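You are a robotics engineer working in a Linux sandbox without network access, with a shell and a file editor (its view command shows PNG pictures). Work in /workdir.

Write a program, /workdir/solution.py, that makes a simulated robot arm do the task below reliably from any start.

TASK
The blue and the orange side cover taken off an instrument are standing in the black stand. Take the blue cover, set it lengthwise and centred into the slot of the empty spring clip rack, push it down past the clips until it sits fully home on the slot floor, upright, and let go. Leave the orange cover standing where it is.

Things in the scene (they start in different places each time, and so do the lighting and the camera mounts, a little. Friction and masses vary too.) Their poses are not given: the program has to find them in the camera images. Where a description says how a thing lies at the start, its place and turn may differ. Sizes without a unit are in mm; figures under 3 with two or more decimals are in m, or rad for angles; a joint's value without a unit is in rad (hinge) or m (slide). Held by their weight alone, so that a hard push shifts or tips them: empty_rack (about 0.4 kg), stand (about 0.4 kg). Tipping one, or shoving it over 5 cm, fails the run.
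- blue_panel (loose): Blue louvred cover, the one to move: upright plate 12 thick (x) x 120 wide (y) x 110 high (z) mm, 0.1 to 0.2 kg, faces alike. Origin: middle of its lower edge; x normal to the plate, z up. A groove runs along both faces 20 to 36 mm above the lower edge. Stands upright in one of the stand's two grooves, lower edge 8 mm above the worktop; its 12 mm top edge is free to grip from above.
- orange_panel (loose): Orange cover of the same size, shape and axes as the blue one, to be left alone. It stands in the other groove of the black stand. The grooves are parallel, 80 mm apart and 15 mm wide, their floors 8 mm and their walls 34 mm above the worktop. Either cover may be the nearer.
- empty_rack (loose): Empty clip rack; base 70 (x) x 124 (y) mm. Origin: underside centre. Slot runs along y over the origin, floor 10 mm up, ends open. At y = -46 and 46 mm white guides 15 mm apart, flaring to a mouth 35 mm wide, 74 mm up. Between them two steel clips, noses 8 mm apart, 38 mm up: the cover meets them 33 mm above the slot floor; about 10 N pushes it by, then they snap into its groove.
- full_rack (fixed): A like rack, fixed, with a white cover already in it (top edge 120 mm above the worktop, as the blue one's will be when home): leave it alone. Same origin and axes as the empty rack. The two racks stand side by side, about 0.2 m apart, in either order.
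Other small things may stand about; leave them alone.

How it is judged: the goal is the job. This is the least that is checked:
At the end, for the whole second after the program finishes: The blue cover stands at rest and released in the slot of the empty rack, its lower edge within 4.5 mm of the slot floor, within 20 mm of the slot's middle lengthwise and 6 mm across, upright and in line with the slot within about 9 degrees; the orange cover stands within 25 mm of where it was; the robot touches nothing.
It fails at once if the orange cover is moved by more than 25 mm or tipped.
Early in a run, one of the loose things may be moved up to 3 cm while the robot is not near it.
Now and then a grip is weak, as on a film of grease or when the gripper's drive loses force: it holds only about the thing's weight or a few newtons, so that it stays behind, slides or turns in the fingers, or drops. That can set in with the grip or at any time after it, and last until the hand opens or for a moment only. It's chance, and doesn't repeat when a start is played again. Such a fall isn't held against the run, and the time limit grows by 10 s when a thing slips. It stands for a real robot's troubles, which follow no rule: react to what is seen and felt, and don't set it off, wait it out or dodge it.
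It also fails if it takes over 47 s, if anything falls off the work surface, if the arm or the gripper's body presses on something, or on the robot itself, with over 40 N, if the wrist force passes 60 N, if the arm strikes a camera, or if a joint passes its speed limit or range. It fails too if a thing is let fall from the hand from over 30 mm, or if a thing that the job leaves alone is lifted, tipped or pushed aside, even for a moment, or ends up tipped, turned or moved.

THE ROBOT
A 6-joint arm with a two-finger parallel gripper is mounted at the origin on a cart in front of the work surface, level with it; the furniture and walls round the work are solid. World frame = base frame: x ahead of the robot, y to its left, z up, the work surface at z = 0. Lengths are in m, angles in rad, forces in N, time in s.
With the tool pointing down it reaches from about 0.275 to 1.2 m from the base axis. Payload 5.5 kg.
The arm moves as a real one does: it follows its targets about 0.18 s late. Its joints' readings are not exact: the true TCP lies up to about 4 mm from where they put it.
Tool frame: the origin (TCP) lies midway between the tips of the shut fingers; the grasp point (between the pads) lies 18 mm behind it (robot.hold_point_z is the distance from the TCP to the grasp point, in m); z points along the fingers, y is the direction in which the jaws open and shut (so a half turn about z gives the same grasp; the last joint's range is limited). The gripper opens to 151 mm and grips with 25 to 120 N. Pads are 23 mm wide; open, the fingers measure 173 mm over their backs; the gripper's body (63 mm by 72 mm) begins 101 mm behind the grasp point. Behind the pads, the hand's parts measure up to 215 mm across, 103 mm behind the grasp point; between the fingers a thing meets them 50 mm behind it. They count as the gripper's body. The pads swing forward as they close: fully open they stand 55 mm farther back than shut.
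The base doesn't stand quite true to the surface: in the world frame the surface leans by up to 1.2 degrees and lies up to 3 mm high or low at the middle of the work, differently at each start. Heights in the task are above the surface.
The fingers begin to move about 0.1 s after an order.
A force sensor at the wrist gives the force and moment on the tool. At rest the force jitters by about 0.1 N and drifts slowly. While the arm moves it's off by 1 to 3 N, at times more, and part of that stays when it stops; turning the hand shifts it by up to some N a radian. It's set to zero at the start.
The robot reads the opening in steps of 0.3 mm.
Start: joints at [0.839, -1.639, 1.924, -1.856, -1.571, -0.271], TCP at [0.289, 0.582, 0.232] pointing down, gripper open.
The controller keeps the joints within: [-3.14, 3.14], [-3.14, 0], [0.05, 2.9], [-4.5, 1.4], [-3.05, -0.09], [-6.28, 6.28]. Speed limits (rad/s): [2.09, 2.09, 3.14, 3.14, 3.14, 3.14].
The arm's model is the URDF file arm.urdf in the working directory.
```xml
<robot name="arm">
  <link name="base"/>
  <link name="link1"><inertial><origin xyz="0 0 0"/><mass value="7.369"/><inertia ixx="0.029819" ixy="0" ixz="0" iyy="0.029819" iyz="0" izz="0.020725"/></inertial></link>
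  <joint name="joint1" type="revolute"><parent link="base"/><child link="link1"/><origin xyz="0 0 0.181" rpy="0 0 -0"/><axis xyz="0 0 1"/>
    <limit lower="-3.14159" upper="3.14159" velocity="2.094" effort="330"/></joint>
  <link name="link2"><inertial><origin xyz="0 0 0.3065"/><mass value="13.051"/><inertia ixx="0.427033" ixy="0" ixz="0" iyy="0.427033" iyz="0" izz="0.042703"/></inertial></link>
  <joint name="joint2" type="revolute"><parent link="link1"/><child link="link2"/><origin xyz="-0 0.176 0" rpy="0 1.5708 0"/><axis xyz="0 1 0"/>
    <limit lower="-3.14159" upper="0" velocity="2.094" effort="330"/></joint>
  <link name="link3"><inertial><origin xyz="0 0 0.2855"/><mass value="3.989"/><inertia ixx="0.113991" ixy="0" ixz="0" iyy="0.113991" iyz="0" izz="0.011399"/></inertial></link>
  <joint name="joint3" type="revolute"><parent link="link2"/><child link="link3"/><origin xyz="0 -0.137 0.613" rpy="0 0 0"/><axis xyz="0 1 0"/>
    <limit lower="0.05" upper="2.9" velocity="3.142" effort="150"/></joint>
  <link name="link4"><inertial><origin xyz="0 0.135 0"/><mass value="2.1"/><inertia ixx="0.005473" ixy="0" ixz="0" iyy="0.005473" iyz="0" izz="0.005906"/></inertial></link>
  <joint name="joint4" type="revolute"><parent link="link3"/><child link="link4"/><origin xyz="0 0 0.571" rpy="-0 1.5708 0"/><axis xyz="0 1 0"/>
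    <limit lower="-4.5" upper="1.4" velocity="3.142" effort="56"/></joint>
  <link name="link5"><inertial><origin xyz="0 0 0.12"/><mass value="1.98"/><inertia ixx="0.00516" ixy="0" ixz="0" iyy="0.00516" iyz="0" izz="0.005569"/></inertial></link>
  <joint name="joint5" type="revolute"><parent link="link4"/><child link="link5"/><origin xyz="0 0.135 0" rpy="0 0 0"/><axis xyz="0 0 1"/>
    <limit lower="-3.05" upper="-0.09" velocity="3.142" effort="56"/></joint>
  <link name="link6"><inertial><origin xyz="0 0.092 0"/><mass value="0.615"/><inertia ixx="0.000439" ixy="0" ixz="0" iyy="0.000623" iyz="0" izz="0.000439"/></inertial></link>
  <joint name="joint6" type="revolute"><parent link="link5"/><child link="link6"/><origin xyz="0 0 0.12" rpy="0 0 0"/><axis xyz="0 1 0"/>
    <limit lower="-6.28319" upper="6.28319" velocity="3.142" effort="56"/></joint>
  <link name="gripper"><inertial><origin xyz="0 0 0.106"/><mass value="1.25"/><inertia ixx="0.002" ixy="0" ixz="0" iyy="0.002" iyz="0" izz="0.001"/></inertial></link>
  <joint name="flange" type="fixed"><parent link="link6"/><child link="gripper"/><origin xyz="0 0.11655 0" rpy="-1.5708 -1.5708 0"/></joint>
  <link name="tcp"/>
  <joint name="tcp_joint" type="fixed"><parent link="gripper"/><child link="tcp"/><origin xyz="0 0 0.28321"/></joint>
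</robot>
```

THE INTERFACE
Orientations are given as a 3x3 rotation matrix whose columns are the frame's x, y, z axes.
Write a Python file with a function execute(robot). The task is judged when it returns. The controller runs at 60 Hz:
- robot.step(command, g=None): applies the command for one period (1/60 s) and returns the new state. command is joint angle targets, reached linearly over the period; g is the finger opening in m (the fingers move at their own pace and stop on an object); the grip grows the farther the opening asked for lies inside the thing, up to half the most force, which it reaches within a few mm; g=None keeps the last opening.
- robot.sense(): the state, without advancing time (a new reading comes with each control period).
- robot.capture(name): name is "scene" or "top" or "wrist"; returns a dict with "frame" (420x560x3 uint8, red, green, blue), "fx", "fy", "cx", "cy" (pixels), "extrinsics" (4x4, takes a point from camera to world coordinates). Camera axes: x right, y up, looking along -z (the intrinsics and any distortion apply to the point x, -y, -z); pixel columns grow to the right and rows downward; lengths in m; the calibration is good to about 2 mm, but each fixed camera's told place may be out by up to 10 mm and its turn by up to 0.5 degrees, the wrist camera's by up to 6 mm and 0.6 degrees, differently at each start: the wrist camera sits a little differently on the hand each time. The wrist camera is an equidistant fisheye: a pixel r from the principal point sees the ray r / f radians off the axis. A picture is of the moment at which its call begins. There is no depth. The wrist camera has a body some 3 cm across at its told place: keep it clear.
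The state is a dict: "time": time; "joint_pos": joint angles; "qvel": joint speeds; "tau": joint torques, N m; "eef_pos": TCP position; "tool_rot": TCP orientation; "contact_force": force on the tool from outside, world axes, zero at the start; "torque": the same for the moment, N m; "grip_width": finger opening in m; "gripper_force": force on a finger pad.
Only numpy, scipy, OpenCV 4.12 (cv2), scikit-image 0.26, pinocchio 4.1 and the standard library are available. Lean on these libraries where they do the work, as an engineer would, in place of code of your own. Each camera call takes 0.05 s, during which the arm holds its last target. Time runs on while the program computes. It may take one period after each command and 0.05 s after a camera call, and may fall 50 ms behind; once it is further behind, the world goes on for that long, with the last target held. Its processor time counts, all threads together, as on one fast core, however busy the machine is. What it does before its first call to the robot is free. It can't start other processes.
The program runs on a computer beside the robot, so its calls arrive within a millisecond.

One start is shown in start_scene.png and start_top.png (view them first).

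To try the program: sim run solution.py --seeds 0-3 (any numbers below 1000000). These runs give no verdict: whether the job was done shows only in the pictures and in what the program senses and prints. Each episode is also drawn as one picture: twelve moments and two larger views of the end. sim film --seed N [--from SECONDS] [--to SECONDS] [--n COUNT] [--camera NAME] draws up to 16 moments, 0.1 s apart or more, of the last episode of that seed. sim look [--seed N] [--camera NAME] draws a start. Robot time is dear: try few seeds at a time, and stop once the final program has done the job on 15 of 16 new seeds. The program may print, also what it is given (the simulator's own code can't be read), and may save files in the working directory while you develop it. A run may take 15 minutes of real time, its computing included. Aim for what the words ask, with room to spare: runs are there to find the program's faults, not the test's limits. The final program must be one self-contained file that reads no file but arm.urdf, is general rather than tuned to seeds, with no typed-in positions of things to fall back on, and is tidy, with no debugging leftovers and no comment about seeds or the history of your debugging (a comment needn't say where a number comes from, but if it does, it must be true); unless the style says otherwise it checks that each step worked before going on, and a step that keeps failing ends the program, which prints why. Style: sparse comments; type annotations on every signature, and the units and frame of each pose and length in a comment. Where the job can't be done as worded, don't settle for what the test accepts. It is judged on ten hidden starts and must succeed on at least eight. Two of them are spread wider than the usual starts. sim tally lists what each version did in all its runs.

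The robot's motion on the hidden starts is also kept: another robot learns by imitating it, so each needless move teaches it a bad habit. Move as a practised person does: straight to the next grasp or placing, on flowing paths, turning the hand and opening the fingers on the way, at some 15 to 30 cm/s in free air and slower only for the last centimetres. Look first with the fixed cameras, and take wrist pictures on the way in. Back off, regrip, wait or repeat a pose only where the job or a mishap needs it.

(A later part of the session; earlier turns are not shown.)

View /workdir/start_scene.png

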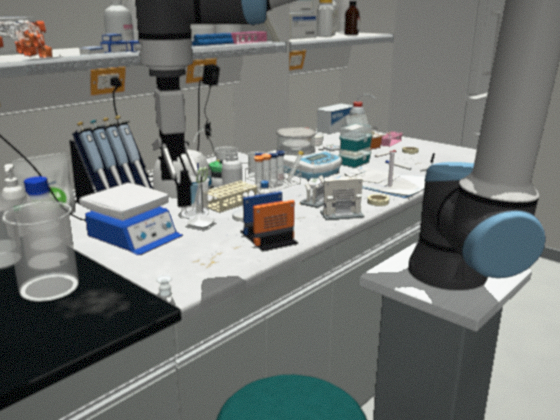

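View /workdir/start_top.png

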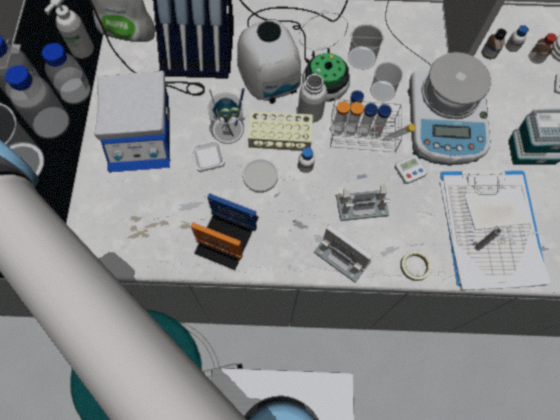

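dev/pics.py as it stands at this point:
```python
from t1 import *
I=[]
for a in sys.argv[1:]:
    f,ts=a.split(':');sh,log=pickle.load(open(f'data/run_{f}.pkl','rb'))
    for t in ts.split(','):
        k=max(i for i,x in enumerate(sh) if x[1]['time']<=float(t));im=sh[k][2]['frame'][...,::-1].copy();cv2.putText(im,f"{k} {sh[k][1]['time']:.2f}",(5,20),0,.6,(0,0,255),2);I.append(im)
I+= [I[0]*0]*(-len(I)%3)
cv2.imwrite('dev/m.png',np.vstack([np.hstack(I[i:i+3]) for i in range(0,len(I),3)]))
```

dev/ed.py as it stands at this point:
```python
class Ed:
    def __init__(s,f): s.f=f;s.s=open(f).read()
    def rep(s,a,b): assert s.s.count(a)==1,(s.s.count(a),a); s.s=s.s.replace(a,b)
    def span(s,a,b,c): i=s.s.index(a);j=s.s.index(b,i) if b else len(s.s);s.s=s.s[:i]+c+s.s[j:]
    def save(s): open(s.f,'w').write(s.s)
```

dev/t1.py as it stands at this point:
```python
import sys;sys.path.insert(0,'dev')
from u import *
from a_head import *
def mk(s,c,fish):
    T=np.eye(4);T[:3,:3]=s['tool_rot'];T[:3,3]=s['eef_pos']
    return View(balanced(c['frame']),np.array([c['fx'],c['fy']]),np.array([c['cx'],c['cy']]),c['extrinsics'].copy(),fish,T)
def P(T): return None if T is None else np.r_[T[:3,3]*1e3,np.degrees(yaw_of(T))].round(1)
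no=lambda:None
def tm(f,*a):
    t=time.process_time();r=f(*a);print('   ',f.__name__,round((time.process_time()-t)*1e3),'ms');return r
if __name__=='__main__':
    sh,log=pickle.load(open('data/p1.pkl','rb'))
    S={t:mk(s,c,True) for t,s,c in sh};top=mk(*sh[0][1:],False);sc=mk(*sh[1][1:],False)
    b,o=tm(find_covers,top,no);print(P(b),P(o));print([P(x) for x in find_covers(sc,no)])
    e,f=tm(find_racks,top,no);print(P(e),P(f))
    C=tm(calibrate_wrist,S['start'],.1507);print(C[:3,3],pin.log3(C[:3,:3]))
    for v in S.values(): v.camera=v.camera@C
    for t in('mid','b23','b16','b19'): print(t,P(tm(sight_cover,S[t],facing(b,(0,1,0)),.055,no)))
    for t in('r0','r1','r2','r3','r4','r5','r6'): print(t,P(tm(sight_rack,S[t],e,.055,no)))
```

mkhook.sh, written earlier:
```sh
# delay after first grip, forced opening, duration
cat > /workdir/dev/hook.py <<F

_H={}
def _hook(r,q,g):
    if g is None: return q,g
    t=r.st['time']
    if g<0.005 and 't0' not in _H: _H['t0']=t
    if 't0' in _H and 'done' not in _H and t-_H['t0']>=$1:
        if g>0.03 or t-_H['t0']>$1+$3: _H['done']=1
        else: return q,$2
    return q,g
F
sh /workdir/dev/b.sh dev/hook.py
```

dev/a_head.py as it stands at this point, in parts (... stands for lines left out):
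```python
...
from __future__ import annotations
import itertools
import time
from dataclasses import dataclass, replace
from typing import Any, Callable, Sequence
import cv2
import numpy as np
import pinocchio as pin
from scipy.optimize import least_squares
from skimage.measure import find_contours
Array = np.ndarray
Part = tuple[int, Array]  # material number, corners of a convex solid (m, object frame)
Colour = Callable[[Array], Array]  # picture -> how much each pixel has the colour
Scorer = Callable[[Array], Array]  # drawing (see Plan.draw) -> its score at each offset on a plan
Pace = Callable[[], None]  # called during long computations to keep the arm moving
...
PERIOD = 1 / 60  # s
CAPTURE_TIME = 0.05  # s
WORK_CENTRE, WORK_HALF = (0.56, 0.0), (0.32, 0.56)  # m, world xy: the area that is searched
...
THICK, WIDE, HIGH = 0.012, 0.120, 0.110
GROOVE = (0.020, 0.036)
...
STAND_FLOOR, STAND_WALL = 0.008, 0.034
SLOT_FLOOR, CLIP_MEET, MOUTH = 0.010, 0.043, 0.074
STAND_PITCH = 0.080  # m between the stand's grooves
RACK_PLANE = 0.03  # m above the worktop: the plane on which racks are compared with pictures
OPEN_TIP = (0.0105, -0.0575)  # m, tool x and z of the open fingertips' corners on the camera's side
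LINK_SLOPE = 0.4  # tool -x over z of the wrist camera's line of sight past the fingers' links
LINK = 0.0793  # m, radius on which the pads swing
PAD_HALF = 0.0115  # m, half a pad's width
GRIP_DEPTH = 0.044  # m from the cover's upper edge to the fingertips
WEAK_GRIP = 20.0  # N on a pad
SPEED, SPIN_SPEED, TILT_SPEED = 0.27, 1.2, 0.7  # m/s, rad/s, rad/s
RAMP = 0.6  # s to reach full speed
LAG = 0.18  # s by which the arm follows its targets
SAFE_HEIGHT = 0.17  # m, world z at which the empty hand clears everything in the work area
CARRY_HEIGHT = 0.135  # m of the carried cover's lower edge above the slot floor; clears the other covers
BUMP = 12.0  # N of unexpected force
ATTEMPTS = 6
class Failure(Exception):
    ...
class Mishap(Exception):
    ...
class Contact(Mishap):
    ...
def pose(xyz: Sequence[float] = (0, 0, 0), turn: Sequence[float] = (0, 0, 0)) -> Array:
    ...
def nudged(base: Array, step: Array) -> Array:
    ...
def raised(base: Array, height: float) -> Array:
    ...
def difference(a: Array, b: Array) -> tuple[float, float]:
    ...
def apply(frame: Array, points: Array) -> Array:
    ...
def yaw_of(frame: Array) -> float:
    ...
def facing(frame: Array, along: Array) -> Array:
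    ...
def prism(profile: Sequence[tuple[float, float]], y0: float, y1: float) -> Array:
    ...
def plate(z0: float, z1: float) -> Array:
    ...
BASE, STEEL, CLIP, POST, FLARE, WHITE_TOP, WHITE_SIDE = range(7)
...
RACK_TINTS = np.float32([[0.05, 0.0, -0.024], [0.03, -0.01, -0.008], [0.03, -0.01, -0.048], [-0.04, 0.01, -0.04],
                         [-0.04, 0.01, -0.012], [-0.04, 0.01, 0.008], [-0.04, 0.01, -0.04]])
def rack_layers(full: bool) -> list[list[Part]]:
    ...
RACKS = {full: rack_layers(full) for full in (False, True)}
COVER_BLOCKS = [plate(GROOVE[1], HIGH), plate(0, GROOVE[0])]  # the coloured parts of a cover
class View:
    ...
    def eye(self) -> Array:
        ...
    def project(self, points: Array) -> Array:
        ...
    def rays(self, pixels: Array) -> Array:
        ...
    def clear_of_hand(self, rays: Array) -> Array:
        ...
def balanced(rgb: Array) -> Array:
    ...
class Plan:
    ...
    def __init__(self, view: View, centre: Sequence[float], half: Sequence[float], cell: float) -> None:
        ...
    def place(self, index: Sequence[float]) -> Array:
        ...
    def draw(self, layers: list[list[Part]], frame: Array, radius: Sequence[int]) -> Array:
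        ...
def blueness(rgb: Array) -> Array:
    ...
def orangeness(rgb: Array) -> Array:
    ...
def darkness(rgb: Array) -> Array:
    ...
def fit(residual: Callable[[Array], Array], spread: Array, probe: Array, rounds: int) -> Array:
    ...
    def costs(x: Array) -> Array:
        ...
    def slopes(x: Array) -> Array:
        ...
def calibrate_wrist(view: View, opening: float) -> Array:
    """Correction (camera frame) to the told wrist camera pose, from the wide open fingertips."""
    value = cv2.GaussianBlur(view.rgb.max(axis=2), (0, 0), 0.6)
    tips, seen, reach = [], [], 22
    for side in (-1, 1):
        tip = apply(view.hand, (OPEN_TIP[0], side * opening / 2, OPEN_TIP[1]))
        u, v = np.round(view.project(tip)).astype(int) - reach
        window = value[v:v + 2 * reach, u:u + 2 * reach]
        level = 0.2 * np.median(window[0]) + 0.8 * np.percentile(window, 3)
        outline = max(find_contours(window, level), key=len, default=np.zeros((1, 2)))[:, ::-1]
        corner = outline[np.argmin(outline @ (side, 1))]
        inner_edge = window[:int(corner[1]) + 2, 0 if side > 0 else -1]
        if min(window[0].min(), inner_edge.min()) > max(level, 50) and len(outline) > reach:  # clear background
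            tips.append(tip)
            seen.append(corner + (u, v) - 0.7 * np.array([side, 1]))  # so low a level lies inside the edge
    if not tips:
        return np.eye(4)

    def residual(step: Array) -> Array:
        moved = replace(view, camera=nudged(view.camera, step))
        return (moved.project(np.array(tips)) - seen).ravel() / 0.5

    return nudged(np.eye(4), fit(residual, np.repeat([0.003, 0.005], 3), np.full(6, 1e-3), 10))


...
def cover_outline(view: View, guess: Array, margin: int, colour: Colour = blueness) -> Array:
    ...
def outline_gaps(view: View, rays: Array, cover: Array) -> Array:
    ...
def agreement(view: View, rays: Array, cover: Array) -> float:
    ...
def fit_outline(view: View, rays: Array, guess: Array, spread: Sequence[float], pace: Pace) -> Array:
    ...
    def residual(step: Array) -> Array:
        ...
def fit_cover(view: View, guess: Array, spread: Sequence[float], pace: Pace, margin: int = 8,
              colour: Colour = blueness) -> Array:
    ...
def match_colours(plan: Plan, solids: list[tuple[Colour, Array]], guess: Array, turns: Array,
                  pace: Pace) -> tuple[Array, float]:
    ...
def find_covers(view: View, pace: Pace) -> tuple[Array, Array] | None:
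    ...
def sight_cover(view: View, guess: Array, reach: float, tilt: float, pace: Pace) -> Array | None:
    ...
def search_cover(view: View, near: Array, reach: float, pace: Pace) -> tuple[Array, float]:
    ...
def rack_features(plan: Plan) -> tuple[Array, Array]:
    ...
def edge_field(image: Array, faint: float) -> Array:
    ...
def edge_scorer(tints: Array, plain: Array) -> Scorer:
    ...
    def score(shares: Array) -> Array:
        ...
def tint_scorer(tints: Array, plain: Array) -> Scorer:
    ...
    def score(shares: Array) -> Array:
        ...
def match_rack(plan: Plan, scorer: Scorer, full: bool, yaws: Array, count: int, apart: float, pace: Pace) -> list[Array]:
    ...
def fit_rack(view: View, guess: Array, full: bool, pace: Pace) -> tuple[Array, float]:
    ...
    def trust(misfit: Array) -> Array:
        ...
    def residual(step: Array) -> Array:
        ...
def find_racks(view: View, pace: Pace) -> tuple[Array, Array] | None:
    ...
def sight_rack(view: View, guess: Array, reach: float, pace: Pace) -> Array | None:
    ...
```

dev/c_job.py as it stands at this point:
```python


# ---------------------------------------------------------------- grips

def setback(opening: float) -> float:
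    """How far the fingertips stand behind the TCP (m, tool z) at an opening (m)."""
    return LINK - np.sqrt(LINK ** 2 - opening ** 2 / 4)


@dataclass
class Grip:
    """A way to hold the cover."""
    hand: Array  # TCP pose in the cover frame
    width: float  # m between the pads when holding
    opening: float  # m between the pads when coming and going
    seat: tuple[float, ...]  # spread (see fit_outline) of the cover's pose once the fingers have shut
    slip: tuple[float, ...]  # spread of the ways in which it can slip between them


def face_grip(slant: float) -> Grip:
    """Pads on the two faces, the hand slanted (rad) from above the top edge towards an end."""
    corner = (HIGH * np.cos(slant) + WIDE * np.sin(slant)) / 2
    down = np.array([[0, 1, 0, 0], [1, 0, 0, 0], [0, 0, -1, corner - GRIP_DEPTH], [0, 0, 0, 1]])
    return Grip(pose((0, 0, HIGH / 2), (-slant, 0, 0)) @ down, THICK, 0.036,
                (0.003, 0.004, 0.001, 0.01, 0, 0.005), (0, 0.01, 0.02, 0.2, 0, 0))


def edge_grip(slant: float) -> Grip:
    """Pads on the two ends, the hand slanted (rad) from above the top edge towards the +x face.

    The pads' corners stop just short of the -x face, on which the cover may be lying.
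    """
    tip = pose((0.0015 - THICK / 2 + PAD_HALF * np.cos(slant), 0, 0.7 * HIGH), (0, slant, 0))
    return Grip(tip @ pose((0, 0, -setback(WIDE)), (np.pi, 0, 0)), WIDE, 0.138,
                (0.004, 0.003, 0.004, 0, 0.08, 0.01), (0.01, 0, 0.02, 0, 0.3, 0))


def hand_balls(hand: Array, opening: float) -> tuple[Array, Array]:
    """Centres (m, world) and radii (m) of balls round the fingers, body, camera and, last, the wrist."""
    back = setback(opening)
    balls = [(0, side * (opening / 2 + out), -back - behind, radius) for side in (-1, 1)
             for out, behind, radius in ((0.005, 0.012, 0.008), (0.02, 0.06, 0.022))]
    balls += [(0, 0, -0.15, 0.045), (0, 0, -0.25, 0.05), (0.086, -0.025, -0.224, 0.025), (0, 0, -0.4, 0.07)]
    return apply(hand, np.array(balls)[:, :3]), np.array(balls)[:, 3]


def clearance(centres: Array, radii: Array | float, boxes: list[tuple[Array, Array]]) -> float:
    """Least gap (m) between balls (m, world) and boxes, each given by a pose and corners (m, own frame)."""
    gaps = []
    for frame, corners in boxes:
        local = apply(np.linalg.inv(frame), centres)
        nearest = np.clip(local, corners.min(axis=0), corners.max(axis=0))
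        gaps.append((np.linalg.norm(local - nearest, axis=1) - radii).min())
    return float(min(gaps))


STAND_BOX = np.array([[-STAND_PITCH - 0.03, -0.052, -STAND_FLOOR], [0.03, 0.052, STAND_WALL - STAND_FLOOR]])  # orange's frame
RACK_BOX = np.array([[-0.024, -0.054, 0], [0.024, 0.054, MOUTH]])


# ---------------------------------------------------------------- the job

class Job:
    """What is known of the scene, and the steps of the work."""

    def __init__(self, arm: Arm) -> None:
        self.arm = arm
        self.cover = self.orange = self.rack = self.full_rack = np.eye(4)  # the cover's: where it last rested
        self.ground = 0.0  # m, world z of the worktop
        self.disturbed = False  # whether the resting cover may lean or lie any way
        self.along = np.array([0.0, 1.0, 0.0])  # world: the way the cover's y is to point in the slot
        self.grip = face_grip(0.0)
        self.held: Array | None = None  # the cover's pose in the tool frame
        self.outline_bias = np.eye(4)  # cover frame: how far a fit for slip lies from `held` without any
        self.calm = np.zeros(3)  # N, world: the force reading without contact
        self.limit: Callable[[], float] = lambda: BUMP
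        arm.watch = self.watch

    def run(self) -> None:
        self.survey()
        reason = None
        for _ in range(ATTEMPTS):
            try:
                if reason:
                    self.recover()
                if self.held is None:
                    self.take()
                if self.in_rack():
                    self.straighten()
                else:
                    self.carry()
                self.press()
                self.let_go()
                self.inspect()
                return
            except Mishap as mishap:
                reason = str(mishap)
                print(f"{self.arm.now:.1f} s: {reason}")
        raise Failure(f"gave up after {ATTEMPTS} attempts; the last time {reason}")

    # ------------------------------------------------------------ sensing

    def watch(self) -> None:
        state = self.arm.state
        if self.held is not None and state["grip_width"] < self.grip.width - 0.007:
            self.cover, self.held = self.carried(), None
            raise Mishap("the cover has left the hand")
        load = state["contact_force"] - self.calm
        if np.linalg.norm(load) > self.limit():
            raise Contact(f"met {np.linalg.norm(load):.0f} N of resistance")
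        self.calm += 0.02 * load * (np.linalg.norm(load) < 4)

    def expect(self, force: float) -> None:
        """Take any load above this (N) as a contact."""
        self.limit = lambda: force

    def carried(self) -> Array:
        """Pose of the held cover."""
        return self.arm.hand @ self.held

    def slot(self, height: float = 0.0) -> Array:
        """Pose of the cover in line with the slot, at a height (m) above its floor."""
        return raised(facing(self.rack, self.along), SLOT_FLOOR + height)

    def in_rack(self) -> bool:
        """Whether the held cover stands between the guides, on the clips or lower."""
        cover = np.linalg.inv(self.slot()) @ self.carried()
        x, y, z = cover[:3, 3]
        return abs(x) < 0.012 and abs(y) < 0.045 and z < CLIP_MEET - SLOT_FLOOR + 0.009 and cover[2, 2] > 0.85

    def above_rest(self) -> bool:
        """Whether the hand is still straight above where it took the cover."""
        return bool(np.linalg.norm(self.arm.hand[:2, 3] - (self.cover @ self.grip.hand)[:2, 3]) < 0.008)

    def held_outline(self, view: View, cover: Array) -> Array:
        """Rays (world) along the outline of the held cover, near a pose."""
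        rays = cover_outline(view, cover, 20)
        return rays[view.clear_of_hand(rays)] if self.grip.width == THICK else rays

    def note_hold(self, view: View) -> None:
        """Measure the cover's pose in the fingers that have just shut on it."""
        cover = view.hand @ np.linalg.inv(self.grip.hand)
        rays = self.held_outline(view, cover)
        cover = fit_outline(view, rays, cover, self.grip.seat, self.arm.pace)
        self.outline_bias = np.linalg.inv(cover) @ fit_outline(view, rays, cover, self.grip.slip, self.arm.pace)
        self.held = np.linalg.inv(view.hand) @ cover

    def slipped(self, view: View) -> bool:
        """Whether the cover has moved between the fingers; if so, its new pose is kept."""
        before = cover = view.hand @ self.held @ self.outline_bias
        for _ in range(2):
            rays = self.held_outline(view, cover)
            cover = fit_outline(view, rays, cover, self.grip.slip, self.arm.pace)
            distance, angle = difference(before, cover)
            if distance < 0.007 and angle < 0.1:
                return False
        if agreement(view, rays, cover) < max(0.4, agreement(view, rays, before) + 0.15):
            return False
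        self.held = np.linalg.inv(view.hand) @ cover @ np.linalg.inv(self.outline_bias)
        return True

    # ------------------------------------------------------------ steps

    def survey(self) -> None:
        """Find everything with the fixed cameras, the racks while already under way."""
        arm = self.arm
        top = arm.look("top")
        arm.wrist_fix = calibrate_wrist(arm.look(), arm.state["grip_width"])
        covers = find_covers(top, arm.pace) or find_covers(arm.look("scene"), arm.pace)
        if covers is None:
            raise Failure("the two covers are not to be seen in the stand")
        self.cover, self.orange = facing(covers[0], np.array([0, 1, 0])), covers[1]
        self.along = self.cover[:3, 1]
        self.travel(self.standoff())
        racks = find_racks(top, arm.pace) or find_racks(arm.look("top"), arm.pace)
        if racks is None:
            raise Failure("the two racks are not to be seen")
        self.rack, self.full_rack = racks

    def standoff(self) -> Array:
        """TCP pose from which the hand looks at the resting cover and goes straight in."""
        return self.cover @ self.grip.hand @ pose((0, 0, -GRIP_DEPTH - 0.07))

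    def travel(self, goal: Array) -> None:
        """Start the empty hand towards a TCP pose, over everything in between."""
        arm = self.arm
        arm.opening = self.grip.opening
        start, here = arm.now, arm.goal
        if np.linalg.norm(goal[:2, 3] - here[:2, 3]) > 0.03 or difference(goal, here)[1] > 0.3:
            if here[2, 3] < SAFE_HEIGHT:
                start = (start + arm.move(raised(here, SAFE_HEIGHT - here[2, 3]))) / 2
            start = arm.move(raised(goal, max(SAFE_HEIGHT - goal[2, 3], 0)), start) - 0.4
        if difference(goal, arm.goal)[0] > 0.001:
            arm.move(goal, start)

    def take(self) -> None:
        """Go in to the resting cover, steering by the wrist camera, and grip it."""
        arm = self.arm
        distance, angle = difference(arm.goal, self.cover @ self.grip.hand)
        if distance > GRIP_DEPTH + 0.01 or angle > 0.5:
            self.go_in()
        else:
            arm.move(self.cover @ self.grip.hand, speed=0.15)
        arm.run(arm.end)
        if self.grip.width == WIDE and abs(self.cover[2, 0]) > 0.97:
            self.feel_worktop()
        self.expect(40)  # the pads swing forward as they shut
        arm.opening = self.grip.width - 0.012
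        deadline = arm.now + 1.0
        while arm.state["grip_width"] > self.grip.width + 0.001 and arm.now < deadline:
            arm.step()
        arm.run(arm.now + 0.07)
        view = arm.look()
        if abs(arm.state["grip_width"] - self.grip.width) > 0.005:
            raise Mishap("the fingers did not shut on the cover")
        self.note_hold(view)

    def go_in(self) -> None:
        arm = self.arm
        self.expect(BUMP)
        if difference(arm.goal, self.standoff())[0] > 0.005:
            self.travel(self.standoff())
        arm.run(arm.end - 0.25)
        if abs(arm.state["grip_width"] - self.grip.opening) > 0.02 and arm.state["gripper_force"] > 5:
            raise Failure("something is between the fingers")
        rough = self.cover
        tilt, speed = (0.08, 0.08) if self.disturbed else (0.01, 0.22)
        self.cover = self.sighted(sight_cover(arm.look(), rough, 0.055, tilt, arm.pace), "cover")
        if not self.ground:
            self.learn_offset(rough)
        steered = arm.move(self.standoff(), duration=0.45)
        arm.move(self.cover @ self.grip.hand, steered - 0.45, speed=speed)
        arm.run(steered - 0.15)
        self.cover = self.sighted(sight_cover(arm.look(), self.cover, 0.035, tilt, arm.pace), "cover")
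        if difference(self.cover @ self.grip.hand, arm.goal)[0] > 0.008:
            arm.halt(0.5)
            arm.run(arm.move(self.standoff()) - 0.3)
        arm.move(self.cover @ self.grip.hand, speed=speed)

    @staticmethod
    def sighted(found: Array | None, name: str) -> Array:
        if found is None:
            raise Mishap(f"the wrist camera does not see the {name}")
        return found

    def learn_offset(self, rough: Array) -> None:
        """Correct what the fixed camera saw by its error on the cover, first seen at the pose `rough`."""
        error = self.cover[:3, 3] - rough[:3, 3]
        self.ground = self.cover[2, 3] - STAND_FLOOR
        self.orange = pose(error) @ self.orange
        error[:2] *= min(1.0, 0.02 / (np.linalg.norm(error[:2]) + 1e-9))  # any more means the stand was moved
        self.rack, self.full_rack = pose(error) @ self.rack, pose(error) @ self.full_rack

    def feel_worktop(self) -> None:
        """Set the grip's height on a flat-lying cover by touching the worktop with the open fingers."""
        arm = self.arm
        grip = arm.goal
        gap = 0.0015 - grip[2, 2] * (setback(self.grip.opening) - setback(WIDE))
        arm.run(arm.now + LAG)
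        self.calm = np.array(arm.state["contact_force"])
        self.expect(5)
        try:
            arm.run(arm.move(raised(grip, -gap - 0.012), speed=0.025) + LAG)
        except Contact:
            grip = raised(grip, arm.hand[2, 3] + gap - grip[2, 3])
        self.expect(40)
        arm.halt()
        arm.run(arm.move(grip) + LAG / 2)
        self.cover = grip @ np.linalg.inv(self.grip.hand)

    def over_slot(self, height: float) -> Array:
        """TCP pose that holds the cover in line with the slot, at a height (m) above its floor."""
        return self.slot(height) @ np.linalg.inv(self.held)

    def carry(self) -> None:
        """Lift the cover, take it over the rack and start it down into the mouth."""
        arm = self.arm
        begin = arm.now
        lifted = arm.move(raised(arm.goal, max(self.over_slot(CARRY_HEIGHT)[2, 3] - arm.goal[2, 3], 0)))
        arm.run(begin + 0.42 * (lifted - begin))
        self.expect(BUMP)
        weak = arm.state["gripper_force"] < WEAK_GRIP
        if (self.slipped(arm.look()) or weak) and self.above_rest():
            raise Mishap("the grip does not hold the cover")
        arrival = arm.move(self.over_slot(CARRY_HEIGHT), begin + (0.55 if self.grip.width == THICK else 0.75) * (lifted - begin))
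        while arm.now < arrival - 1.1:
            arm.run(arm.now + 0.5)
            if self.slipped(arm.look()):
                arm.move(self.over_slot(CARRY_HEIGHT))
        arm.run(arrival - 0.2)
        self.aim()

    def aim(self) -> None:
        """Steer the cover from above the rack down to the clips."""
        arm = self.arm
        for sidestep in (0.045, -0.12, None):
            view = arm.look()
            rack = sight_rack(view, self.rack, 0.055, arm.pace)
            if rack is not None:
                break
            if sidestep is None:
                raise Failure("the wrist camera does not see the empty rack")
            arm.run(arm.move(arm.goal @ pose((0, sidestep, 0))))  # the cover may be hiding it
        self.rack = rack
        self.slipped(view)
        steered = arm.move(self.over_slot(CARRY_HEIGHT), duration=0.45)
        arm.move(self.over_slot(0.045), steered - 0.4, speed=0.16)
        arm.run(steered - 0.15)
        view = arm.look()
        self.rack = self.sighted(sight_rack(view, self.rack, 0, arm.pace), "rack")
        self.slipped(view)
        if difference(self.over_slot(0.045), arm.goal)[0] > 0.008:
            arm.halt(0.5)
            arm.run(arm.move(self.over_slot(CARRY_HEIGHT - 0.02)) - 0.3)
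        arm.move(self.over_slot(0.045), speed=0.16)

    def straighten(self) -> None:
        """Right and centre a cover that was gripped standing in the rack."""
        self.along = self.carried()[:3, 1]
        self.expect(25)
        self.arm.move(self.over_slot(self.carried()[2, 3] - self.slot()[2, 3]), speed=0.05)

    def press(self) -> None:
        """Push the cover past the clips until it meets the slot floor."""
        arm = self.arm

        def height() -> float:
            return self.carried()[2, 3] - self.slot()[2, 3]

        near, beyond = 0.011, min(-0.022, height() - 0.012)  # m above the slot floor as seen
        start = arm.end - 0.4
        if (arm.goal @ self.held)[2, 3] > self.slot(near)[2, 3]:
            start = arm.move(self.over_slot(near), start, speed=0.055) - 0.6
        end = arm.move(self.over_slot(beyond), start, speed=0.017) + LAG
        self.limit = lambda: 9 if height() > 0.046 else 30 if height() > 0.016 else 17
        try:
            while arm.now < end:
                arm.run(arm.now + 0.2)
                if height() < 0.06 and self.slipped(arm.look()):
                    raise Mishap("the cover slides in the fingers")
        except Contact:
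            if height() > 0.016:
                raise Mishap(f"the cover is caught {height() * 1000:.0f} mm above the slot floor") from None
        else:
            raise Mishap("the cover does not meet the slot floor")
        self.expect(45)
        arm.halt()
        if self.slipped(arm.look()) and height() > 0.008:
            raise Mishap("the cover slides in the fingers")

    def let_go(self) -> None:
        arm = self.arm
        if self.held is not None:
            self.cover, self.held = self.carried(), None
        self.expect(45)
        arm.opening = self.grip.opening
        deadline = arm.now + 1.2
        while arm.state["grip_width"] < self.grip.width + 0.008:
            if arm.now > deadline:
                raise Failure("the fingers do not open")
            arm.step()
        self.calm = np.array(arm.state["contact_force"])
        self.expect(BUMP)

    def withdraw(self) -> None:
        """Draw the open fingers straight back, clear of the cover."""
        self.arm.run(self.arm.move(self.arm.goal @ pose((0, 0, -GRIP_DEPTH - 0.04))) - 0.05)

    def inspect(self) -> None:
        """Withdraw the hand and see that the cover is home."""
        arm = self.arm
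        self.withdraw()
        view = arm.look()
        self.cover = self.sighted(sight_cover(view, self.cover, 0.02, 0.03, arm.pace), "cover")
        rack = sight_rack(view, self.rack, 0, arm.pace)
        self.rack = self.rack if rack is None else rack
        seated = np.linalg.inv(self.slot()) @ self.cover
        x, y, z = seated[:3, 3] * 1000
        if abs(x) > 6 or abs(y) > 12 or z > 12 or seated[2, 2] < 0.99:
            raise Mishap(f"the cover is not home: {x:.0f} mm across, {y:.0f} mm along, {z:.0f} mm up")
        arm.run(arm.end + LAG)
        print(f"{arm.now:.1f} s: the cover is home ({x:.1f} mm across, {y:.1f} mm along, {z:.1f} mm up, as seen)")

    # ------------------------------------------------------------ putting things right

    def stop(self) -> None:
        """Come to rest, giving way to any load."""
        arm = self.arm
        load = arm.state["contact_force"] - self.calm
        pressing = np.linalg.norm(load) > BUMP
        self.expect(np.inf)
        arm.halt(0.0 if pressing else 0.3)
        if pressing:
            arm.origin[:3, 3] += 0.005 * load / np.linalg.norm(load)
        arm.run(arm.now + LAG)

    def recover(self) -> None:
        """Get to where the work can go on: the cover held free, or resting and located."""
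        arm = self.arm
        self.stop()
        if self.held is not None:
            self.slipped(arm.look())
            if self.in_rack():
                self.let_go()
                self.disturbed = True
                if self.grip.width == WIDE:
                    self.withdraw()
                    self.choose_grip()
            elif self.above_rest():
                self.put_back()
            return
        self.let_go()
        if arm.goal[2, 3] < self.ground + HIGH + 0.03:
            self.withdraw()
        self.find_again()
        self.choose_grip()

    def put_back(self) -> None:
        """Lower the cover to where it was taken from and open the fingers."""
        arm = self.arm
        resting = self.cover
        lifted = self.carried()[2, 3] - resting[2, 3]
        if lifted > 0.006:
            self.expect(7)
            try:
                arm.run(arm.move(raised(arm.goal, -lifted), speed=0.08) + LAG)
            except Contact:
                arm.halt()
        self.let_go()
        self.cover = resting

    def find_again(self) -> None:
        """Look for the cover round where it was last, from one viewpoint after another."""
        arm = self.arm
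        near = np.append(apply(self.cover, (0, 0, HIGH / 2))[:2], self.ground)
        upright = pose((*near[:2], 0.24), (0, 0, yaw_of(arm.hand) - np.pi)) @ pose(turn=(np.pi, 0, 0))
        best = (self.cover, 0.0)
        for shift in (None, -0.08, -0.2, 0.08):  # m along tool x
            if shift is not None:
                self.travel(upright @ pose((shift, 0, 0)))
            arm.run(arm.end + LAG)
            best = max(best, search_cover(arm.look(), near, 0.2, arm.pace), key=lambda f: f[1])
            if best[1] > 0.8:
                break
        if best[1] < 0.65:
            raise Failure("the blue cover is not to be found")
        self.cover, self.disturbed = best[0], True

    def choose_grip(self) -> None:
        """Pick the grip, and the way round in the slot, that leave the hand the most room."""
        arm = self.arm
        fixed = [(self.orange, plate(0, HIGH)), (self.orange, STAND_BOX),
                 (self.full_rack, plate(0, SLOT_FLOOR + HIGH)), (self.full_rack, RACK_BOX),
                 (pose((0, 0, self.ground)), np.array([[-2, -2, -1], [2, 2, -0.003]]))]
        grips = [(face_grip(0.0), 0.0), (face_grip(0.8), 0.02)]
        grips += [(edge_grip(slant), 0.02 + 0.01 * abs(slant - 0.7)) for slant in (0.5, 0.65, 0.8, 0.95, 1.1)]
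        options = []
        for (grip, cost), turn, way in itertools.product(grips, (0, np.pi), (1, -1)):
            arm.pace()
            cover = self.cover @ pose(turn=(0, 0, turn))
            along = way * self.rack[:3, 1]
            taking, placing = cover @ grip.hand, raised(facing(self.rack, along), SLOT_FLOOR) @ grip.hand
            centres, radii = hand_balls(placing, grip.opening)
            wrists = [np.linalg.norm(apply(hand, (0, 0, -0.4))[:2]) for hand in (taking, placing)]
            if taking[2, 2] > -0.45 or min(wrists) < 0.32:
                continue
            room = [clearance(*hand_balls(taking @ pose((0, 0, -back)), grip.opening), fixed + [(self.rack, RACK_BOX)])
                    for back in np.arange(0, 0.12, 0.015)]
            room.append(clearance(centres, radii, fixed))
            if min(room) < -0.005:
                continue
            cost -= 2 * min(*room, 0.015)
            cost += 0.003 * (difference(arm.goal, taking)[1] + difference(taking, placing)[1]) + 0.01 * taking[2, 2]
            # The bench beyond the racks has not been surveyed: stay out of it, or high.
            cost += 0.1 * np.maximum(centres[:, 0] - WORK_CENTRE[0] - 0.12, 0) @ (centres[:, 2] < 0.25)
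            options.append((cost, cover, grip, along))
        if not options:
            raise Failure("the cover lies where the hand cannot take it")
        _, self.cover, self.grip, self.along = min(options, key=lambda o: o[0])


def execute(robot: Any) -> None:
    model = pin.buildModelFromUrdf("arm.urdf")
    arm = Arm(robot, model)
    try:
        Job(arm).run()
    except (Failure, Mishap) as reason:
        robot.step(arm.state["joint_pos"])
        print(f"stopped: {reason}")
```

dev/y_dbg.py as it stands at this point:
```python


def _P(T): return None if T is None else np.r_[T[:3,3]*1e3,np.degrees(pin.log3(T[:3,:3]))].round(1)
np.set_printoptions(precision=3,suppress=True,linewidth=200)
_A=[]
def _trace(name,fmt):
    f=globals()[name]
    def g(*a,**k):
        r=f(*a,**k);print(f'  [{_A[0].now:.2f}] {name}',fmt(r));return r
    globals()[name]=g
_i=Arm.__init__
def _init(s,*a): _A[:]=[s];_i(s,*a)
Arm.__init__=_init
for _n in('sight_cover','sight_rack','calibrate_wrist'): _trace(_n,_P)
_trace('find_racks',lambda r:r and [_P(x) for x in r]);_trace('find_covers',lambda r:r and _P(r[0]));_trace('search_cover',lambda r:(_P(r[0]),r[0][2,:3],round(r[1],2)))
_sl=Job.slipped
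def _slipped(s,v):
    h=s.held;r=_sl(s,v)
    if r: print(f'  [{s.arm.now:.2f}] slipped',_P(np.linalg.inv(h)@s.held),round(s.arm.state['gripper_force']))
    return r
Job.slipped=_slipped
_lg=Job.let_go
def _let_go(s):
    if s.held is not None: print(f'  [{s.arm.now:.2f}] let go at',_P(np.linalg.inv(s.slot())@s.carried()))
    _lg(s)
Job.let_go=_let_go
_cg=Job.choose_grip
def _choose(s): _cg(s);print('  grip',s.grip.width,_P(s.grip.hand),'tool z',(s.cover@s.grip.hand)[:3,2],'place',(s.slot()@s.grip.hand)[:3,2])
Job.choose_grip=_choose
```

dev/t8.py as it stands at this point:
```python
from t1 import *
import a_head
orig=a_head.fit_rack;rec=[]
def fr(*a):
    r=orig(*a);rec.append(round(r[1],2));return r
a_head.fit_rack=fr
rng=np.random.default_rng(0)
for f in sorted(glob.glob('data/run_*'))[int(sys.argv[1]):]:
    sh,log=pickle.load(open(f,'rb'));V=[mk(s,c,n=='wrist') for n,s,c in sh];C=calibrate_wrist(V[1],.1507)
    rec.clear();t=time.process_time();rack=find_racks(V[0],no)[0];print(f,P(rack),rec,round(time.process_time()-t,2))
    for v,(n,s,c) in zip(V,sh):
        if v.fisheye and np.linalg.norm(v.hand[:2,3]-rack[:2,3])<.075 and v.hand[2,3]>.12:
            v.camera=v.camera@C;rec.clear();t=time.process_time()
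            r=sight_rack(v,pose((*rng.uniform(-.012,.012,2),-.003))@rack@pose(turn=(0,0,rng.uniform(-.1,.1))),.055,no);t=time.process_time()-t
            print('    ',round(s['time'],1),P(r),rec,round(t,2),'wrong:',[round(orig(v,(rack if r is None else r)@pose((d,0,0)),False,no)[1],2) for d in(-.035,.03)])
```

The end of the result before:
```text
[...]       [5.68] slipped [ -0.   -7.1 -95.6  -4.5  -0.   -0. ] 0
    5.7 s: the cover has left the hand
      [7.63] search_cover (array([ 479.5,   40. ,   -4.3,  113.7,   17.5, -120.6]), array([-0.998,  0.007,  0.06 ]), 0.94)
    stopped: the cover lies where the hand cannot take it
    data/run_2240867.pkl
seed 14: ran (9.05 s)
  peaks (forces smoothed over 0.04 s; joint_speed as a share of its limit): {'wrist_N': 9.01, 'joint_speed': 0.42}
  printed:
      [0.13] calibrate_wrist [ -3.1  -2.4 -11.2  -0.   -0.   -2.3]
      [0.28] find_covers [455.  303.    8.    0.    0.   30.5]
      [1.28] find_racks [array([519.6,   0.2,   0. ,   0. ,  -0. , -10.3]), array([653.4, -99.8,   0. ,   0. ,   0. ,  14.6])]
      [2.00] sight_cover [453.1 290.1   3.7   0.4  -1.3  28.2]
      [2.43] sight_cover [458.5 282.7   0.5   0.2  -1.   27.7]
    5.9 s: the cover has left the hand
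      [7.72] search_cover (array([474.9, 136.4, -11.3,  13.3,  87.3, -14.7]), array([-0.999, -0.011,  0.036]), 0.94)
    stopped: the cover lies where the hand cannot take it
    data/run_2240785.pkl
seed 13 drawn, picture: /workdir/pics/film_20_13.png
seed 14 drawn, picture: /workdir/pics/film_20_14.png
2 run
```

```bash
cd /workdir; python3 dev/pics.py 2240867:0.1,7.6,2.8 2240785:0.1,7.7,2.43
```

View /workdir/dev/m.png

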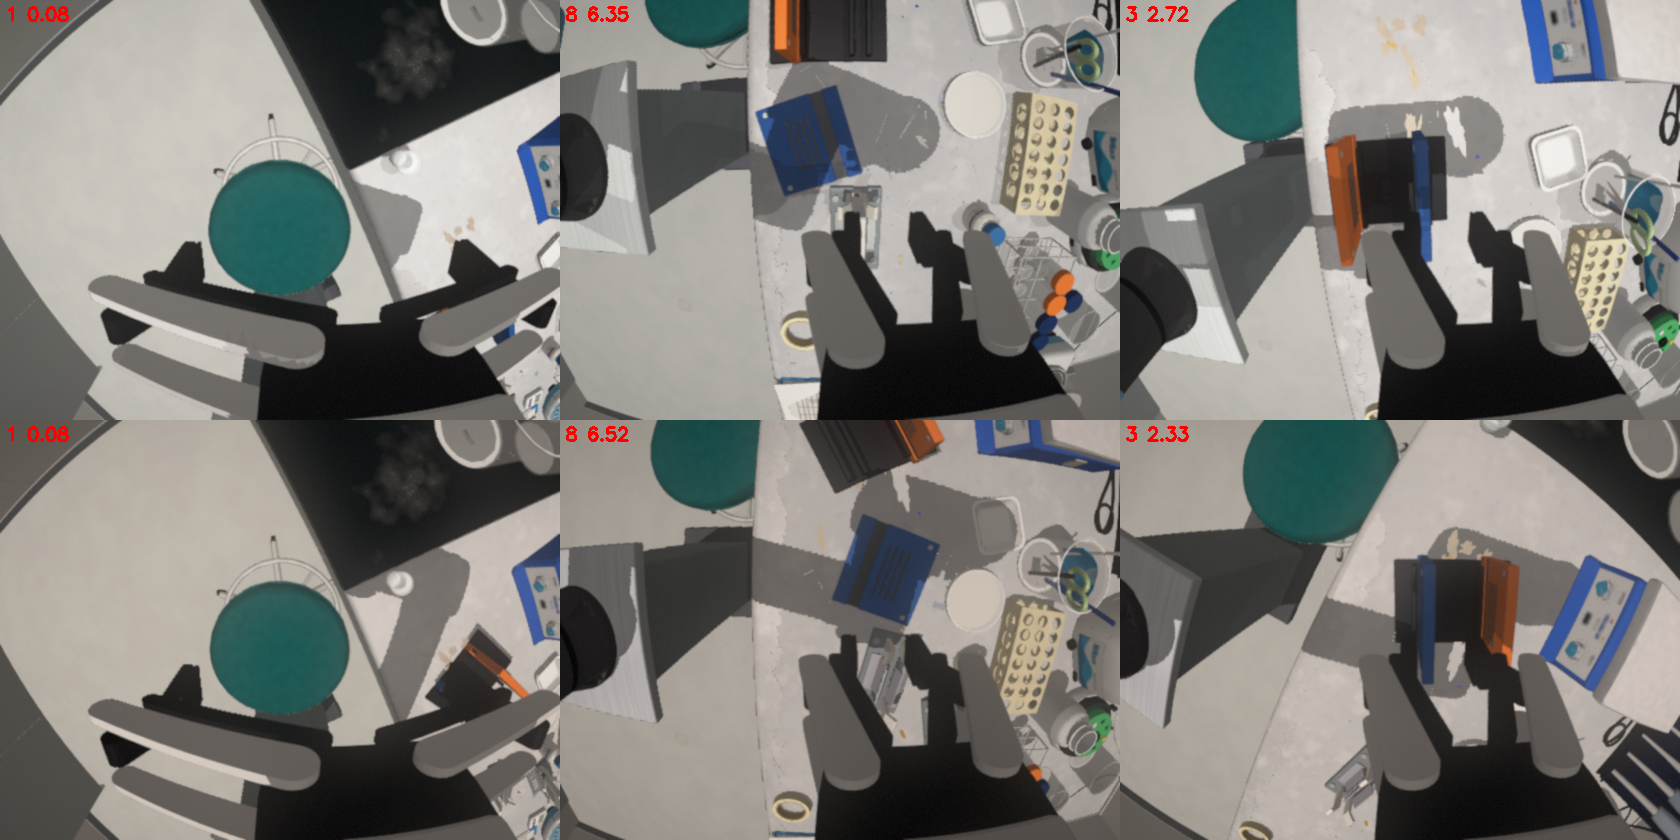

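```bash
cd /workdir; python3 - <<'E'
import sys;sys.path.insert(0,'dev')
from ed import Ed
e=Ed('dev/a_head.py')
e.rep('''    if not tips:
        return np.eye(4)
''','''    if not tips:
        return np.eye(4)
    offsets = seen - view.project(np.array(tips))
    if np.any(np.abs(offsets[0] - offsets[-1]) > (10, 4)):  # more than the mount explains: one merges with the stand
        tips, seen = tips[:1], seen[:1]
''')
e.rep("inner_edge = window[:int(corner[1]) + 2, 0 if side > 0 else -1]","rim = np.append(window[0], window[:max(int(corner[1]) - 2, 1), [0, -1]])")
e.rep("if min(window[0].min(), inner_edge.min()) >","if rim.min() >")
e.save()
e=Ed('dev/c_job.py')
e.rep("def edge_grip(slant: float) -> Grip:","def edge_grip(slant: float, height: float) -> Grip:")
e.rep("The pads' corners stop just short of the -x face, on which the cover may be lying.","They hold at a height (m, cover frame) and stop just short of the -x face, on which the cover may be lying.")
e.rep("0, 0.7 * HIGH), (0, slant, 0))","0, height), (0, slant, 0))")
e.rep("def hand_balls",'''FLAT_GRIP = edge_grip(np.pi / 2, HIGH / 2)  # for turning a flat-lying cover round


def hand_balls''')
e.rep('''                    self.withdraw()
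                    self.choose_grip()
''','''                    self.withdraw()
                    self.plan_grip()
''')
e.rep('''        self.stop()
        if self.held is not None:
''','''        self.stop()
        if self.held is not None and self.grip is FLAT_GRIP:
            self.put_back()
        if self.held is not None:
''')
e.rep('''        self.find_again()
        self.choose_grip()
''','''        self.find_again()
        self.plan_grip()
''')
e.span("    def choose_grip","def execute",'''    def room(self, hand: Array, opening: float, placing: bool = False) -> float:
        """Least gap (m) round the hand at a TCP pose and on its way there."""
        floor = min(self.ground, apply(self.cover, plate(0, HIGH))[:, 2].min()) - 0.005
        boxes = [(self.orange, plate(0, HIGH)), (self.orange, STAND_BOX),
                 (self.full_rack, plate(0, SLOT_FLOOR + HIGH)), (self.full_rack, RACK_BOX),
                 (pose((0, 0, floor)), np.array([[-2, -2, -1], [2, 2, 0]]))]
        boxes += [] if placing else [(self.rack, RACK_BOX)]
        self.arm.pace()
        return min(clearance(*hand_balls(hand @ pose((0, 0, -back)), opening), boxes) for back in np.arange(0, 0.12, 0.015))

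    def best_grip(self, resting: Array) -> tuple[Array, Grip, Array] | None:
        """For a cover at a pose: that pose or its half turn, the grip, and the way round in the slot."""
        grips = [(face_grip(0.0), 0.0), (face_grip(0.8), 0.02)]
        grips += [(edge_grip(slant, 0.7 * HIGH), 0.02 + 0.01 * abs(slant - 0.7)) for slant in (0.5, 0.65, 0.8, 0.95, 1.1)]
        options = []
        for (grip, cost), turn, way in itertools.product(grips, (0, np.pi), (1, -1)):
            cover, along = resting @ pose(turn=(0, 0, turn)), way * self.rack[:3, 1]
            taking, placing = cover @ grip.hand, raised(facing(self.rack, along), SLOT_FLOOR) @ grip.hand
            wrists = [np.linalg.norm(apply(hand, (0, 0, -0.4))[:2]) for hand in (taking, placing)]
            if taking[2, 2] > -0.45 or min(wrists) < 0.32:
                continue
            room = min(self.room(taking, grip.opening), self.room(placing, grip.opening, placing=True))
            cost += 0.01 * taking[2, 2] - 2 * min(room, 0.015)
            cost += 0.003 * (difference(self.arm.goal, taking)[1] + difference(taking, placing)[1])
            for hand in (taking, placing):  # the bench beyond the racks has not been surveyed: keep out, or high
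                centres = hand_balls(hand, grip.opening)[0]
                cost += 0.1 * np.maximum(centres[:, 0] - WORK_CENTRE[0] - 0.12, 0) @ (centres[:, 2] < 0.25)
            if room > -0.005:
                options.append((cost, cover, grip, along))
        return min(options, key=lambda o: o[0])[1:] if options else None

    def plan_grip(self) -> None:
        """Choose how to take the resting cover, turning it round first if that is the only way."""
        choice = self.best_grip(self.cover)
        if choice is None and abs(self.cover[2, 0]) > 0.9:
            self.turn_round()
            choice = self.best_grip(self.cover)
        if choice is None:
            raise Failure("the cover lies where the hand cannot take it")
        self.cover, self.grip, self.along = choice

    def turn_round(self) -> None:
        """Lift a flat-lying cover, give it half a turn and lay it down in the same place."""
        arm = self.arm
        self.grip = FLAT_GRIP
        if self.cover[2, 0] < 0:
            self.cover = self.cover @ pose(turn=(0, 0, np.pi))
        if self.room(self.cover @ FLAT_GRIP.hand, FLAT_GRIP.opening) < -0.005:
            raise Failure("the cover lies where the hand cannot take it")
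        self.take()
        lifted = arm.move(raised(arm.goal, CARRY_HEIGHT))
        arm.run(lifted - 0.4)
        self.expect(BUMP)
        half_turn = np.copysign(np.pi - 0.01, arm.joints[5])  # the way that unwinds the last joint
        above = arm.goal
        above[:3, :3] = pose(turn=(0, 0, half_turn))[:3, :3] @ above[:3, :3]
        turned = arm.move(above)
        arm.run(arm.move(raised(above, 0.02 - CARRY_HEIGHT), turned - 0.3) - 0.3)
        self.cover = raised(above, -CARRY_HEIGHT) @ self.held
        self.lower(self.cover)
        self.withdraw()


''')
e.span("    def put_back","    def find_again",'''    def lower(self, resting: Array) -> None:
        """Lower the cover to the height of a pose at which it rested, and open the fingers."""
        arm = self.arm
        drop = (arm.goal @ self.held)[2, 3] - resting[2, 3]
        if drop > 0.006:
            self.expect(7)
            try:
                arm.run(arm.move(raised(arm.goal, -drop), speed=0.04) + LAG)
            except Contact:
                arm.halt()
        self.let_go()
        self.cover = resting

''')
e.s=e.s.replace("self.put_back()","self.lower(self.cover)")
e.save()
e=Ed('dev/y_dbg.py');e.s=e.s.replace('choose_grip','plan_grip');e.save()
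E
cat > dev/t10.py <<'E'
from t1 import *
import a_head
of=a_head.fit
for f in sorted(glob.glob('data/run_*')):
    sh,log=pickle.load(open(f,'rb'));n=[]
    def ft(r,*a): n.append(len(r(np.zeros(6)))//2);return of(r,*a)
    a_head.fit=ft;C=calibrate_wrist(mk(*sh[1][1:],True),.1507);print(f,n,(C[:3,3]*1e3).round(1),np.degrees(pin.log3(C[:3,:3])).round(1))
E
python3 dev/t10.py; sh dev/mkhook.sh 1.6 0.016 0.4; sim run dev/try.py --seeds 13-14
```

```text
data/run_2222652.pkl [2] [ 3.   1.1 -5.3] [ 0.  -0.   0.4]
data/run_2222764.pkl [2] [-1.2  2.1 -0.7] [ 0.1  0.  -0.3]
data/run_2226846.pkl [2] [ 3.   1.1 -5.3] [ 0.  -0.   0.4]
data/run_2226877.pkl [2] [ 0.4 -0.8 -2.7] [-0.   0.   0.1]
data/run_2226911.pkl [2] [ 0.3 -3.1  3.7] [-0.1 -0.1 -0.2]
data/run_2226986.pkl [2] [-0.8  2.5  1. ] [0.1 0.1 0.3]
data/run_2228842.pkl [2] [-1.1 -5.4  0.7] [-0.2  0.1  0.3]
data/run_2229303.pkl [1] [-0.   0.8 -0.1] [ 0.  0. -0.]
data/run_2230288.pkl [2] [ 1.7 -0.4 -1.8] [-0.  -0.1 -0.1]
data/run_2233945.pkl [1] [ 2.   0.3 -0.6] [ 0.  -0.1  0. ]
data/run_2234816.pkl [2] [-2.  -1.2 -2.3] [-0.   0.1  0.1]
data/run_2236103.pkl [2] [3.9 1.  2.7] [ 0.  -0.2 -0. ]
data/run_2237656.pkl [2] [3.9 1.  2.7] [ 0.  -0.2 -0. ]
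data/run_2238075.pkl [2] [-1.8  2.2  1.6] [0.1 0.1 0.2]
data/run_2238668.pkl [2] [ 1.  -2.  -4.5] [-0.   0.   0.1]
data/run_2240505.pkl [2] [3.9 1.  2.7] [ 0.  -0.2 -0. ]
data/run_2240785.pkl [1] [-0.5  1.2  0. ] [ 0.  0. -0.]
data/run_2240867.pkl [2] [-2.7 -0.8 -3.4] [-0.   0.1  0.1]
seed 13: ran (8.87 s)
  peaks (forces smoothed over 0.04 s; joint_speed as a share of its limit): {'wrist_N': 10.62, 'joint_speed': 0.27}
  printed:
      [0.13] calibrate_wrist [-2.7 -0.8 -3.4 -0.   0.1  0.1]
      [0.28] find_covers [506.  193.5   8.    0.    0.  176.5]
      [1.13] find_racks [array([ 538.4, -282.4,    0. ,    0. ,    0. ,    0.6]), array([502.6, -95.3,   0. ,   0. ,   0. ,   0.4])]
      [2.40] sight_cover [489.1 184.9   4.2  -0.    0.8   1.1]
      [2.82] sight_cover [490.9 184.9   2.8   0.1  -0.1   1.7]
      [5.70] slipped [-0.  13.2  8.1 -1.6  0.   0. ] 0
    5.7 s: the cover has left the hand
      [7.53] search_cover (array([ 501.6,   28.4,    6.4,  121.2,    4.9, -121. ]), array([-0.998,  0.066,  0.003]), 0.93)
    stopped: the cover lies where the hand cannot take it
    data/run_2241736.pkl
seed 14: stopped at 11.53 s: the force at the wrist passed 60 N (11.53 s)
  peaks (forces smoothed over 0.04 s; joint_speed as a share of its limit): {'wrist_N': 66.28, 'joint_speed': 0.42}
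  printed:
      [0.13] calibrate_wrist [-0.5  1.2  0.   0.   0.  -0. ]
      [0.23] find_covers [455.  303.    8.    0.    0.   30.5]
      [0.93] find_racks [array([519.6,   0.2,   0. ,   0. ,  -0. , -10.3]), array([653.4, -99.8,   0. ,   0. ,   0. ,  14.6])]
      [1.92] sight_cover [453.6 295.1   6.5   0.2  -0.5  30.4]
      [2.33] sight_cover [455.7 289.9   1.1  -0.1   0.1  30.2]
    5.2 s: the cover has left the hand
      [7.05] search_cover (array([426.2, 109.2,  -1.5,  64.2,  70.2, -64.7]), array([-0.999,  0.017,  0.027]), 0.83)
      [8.33] sight_cover [426.9 110.4  -0.6  72.9 -66.2  74.5]
      [8.72] sight_cover [427.1 110.6   0.3  73.2 -65.8  73.9]
    11.5 s: met 61 N of resistance
    data/run_2241785.pkl
seed 13 drawn, picture: /workdir/pics/film_22_13.png
seed 14 drawn, picture: /workdir/pics/film_22_14.png
2 run
```

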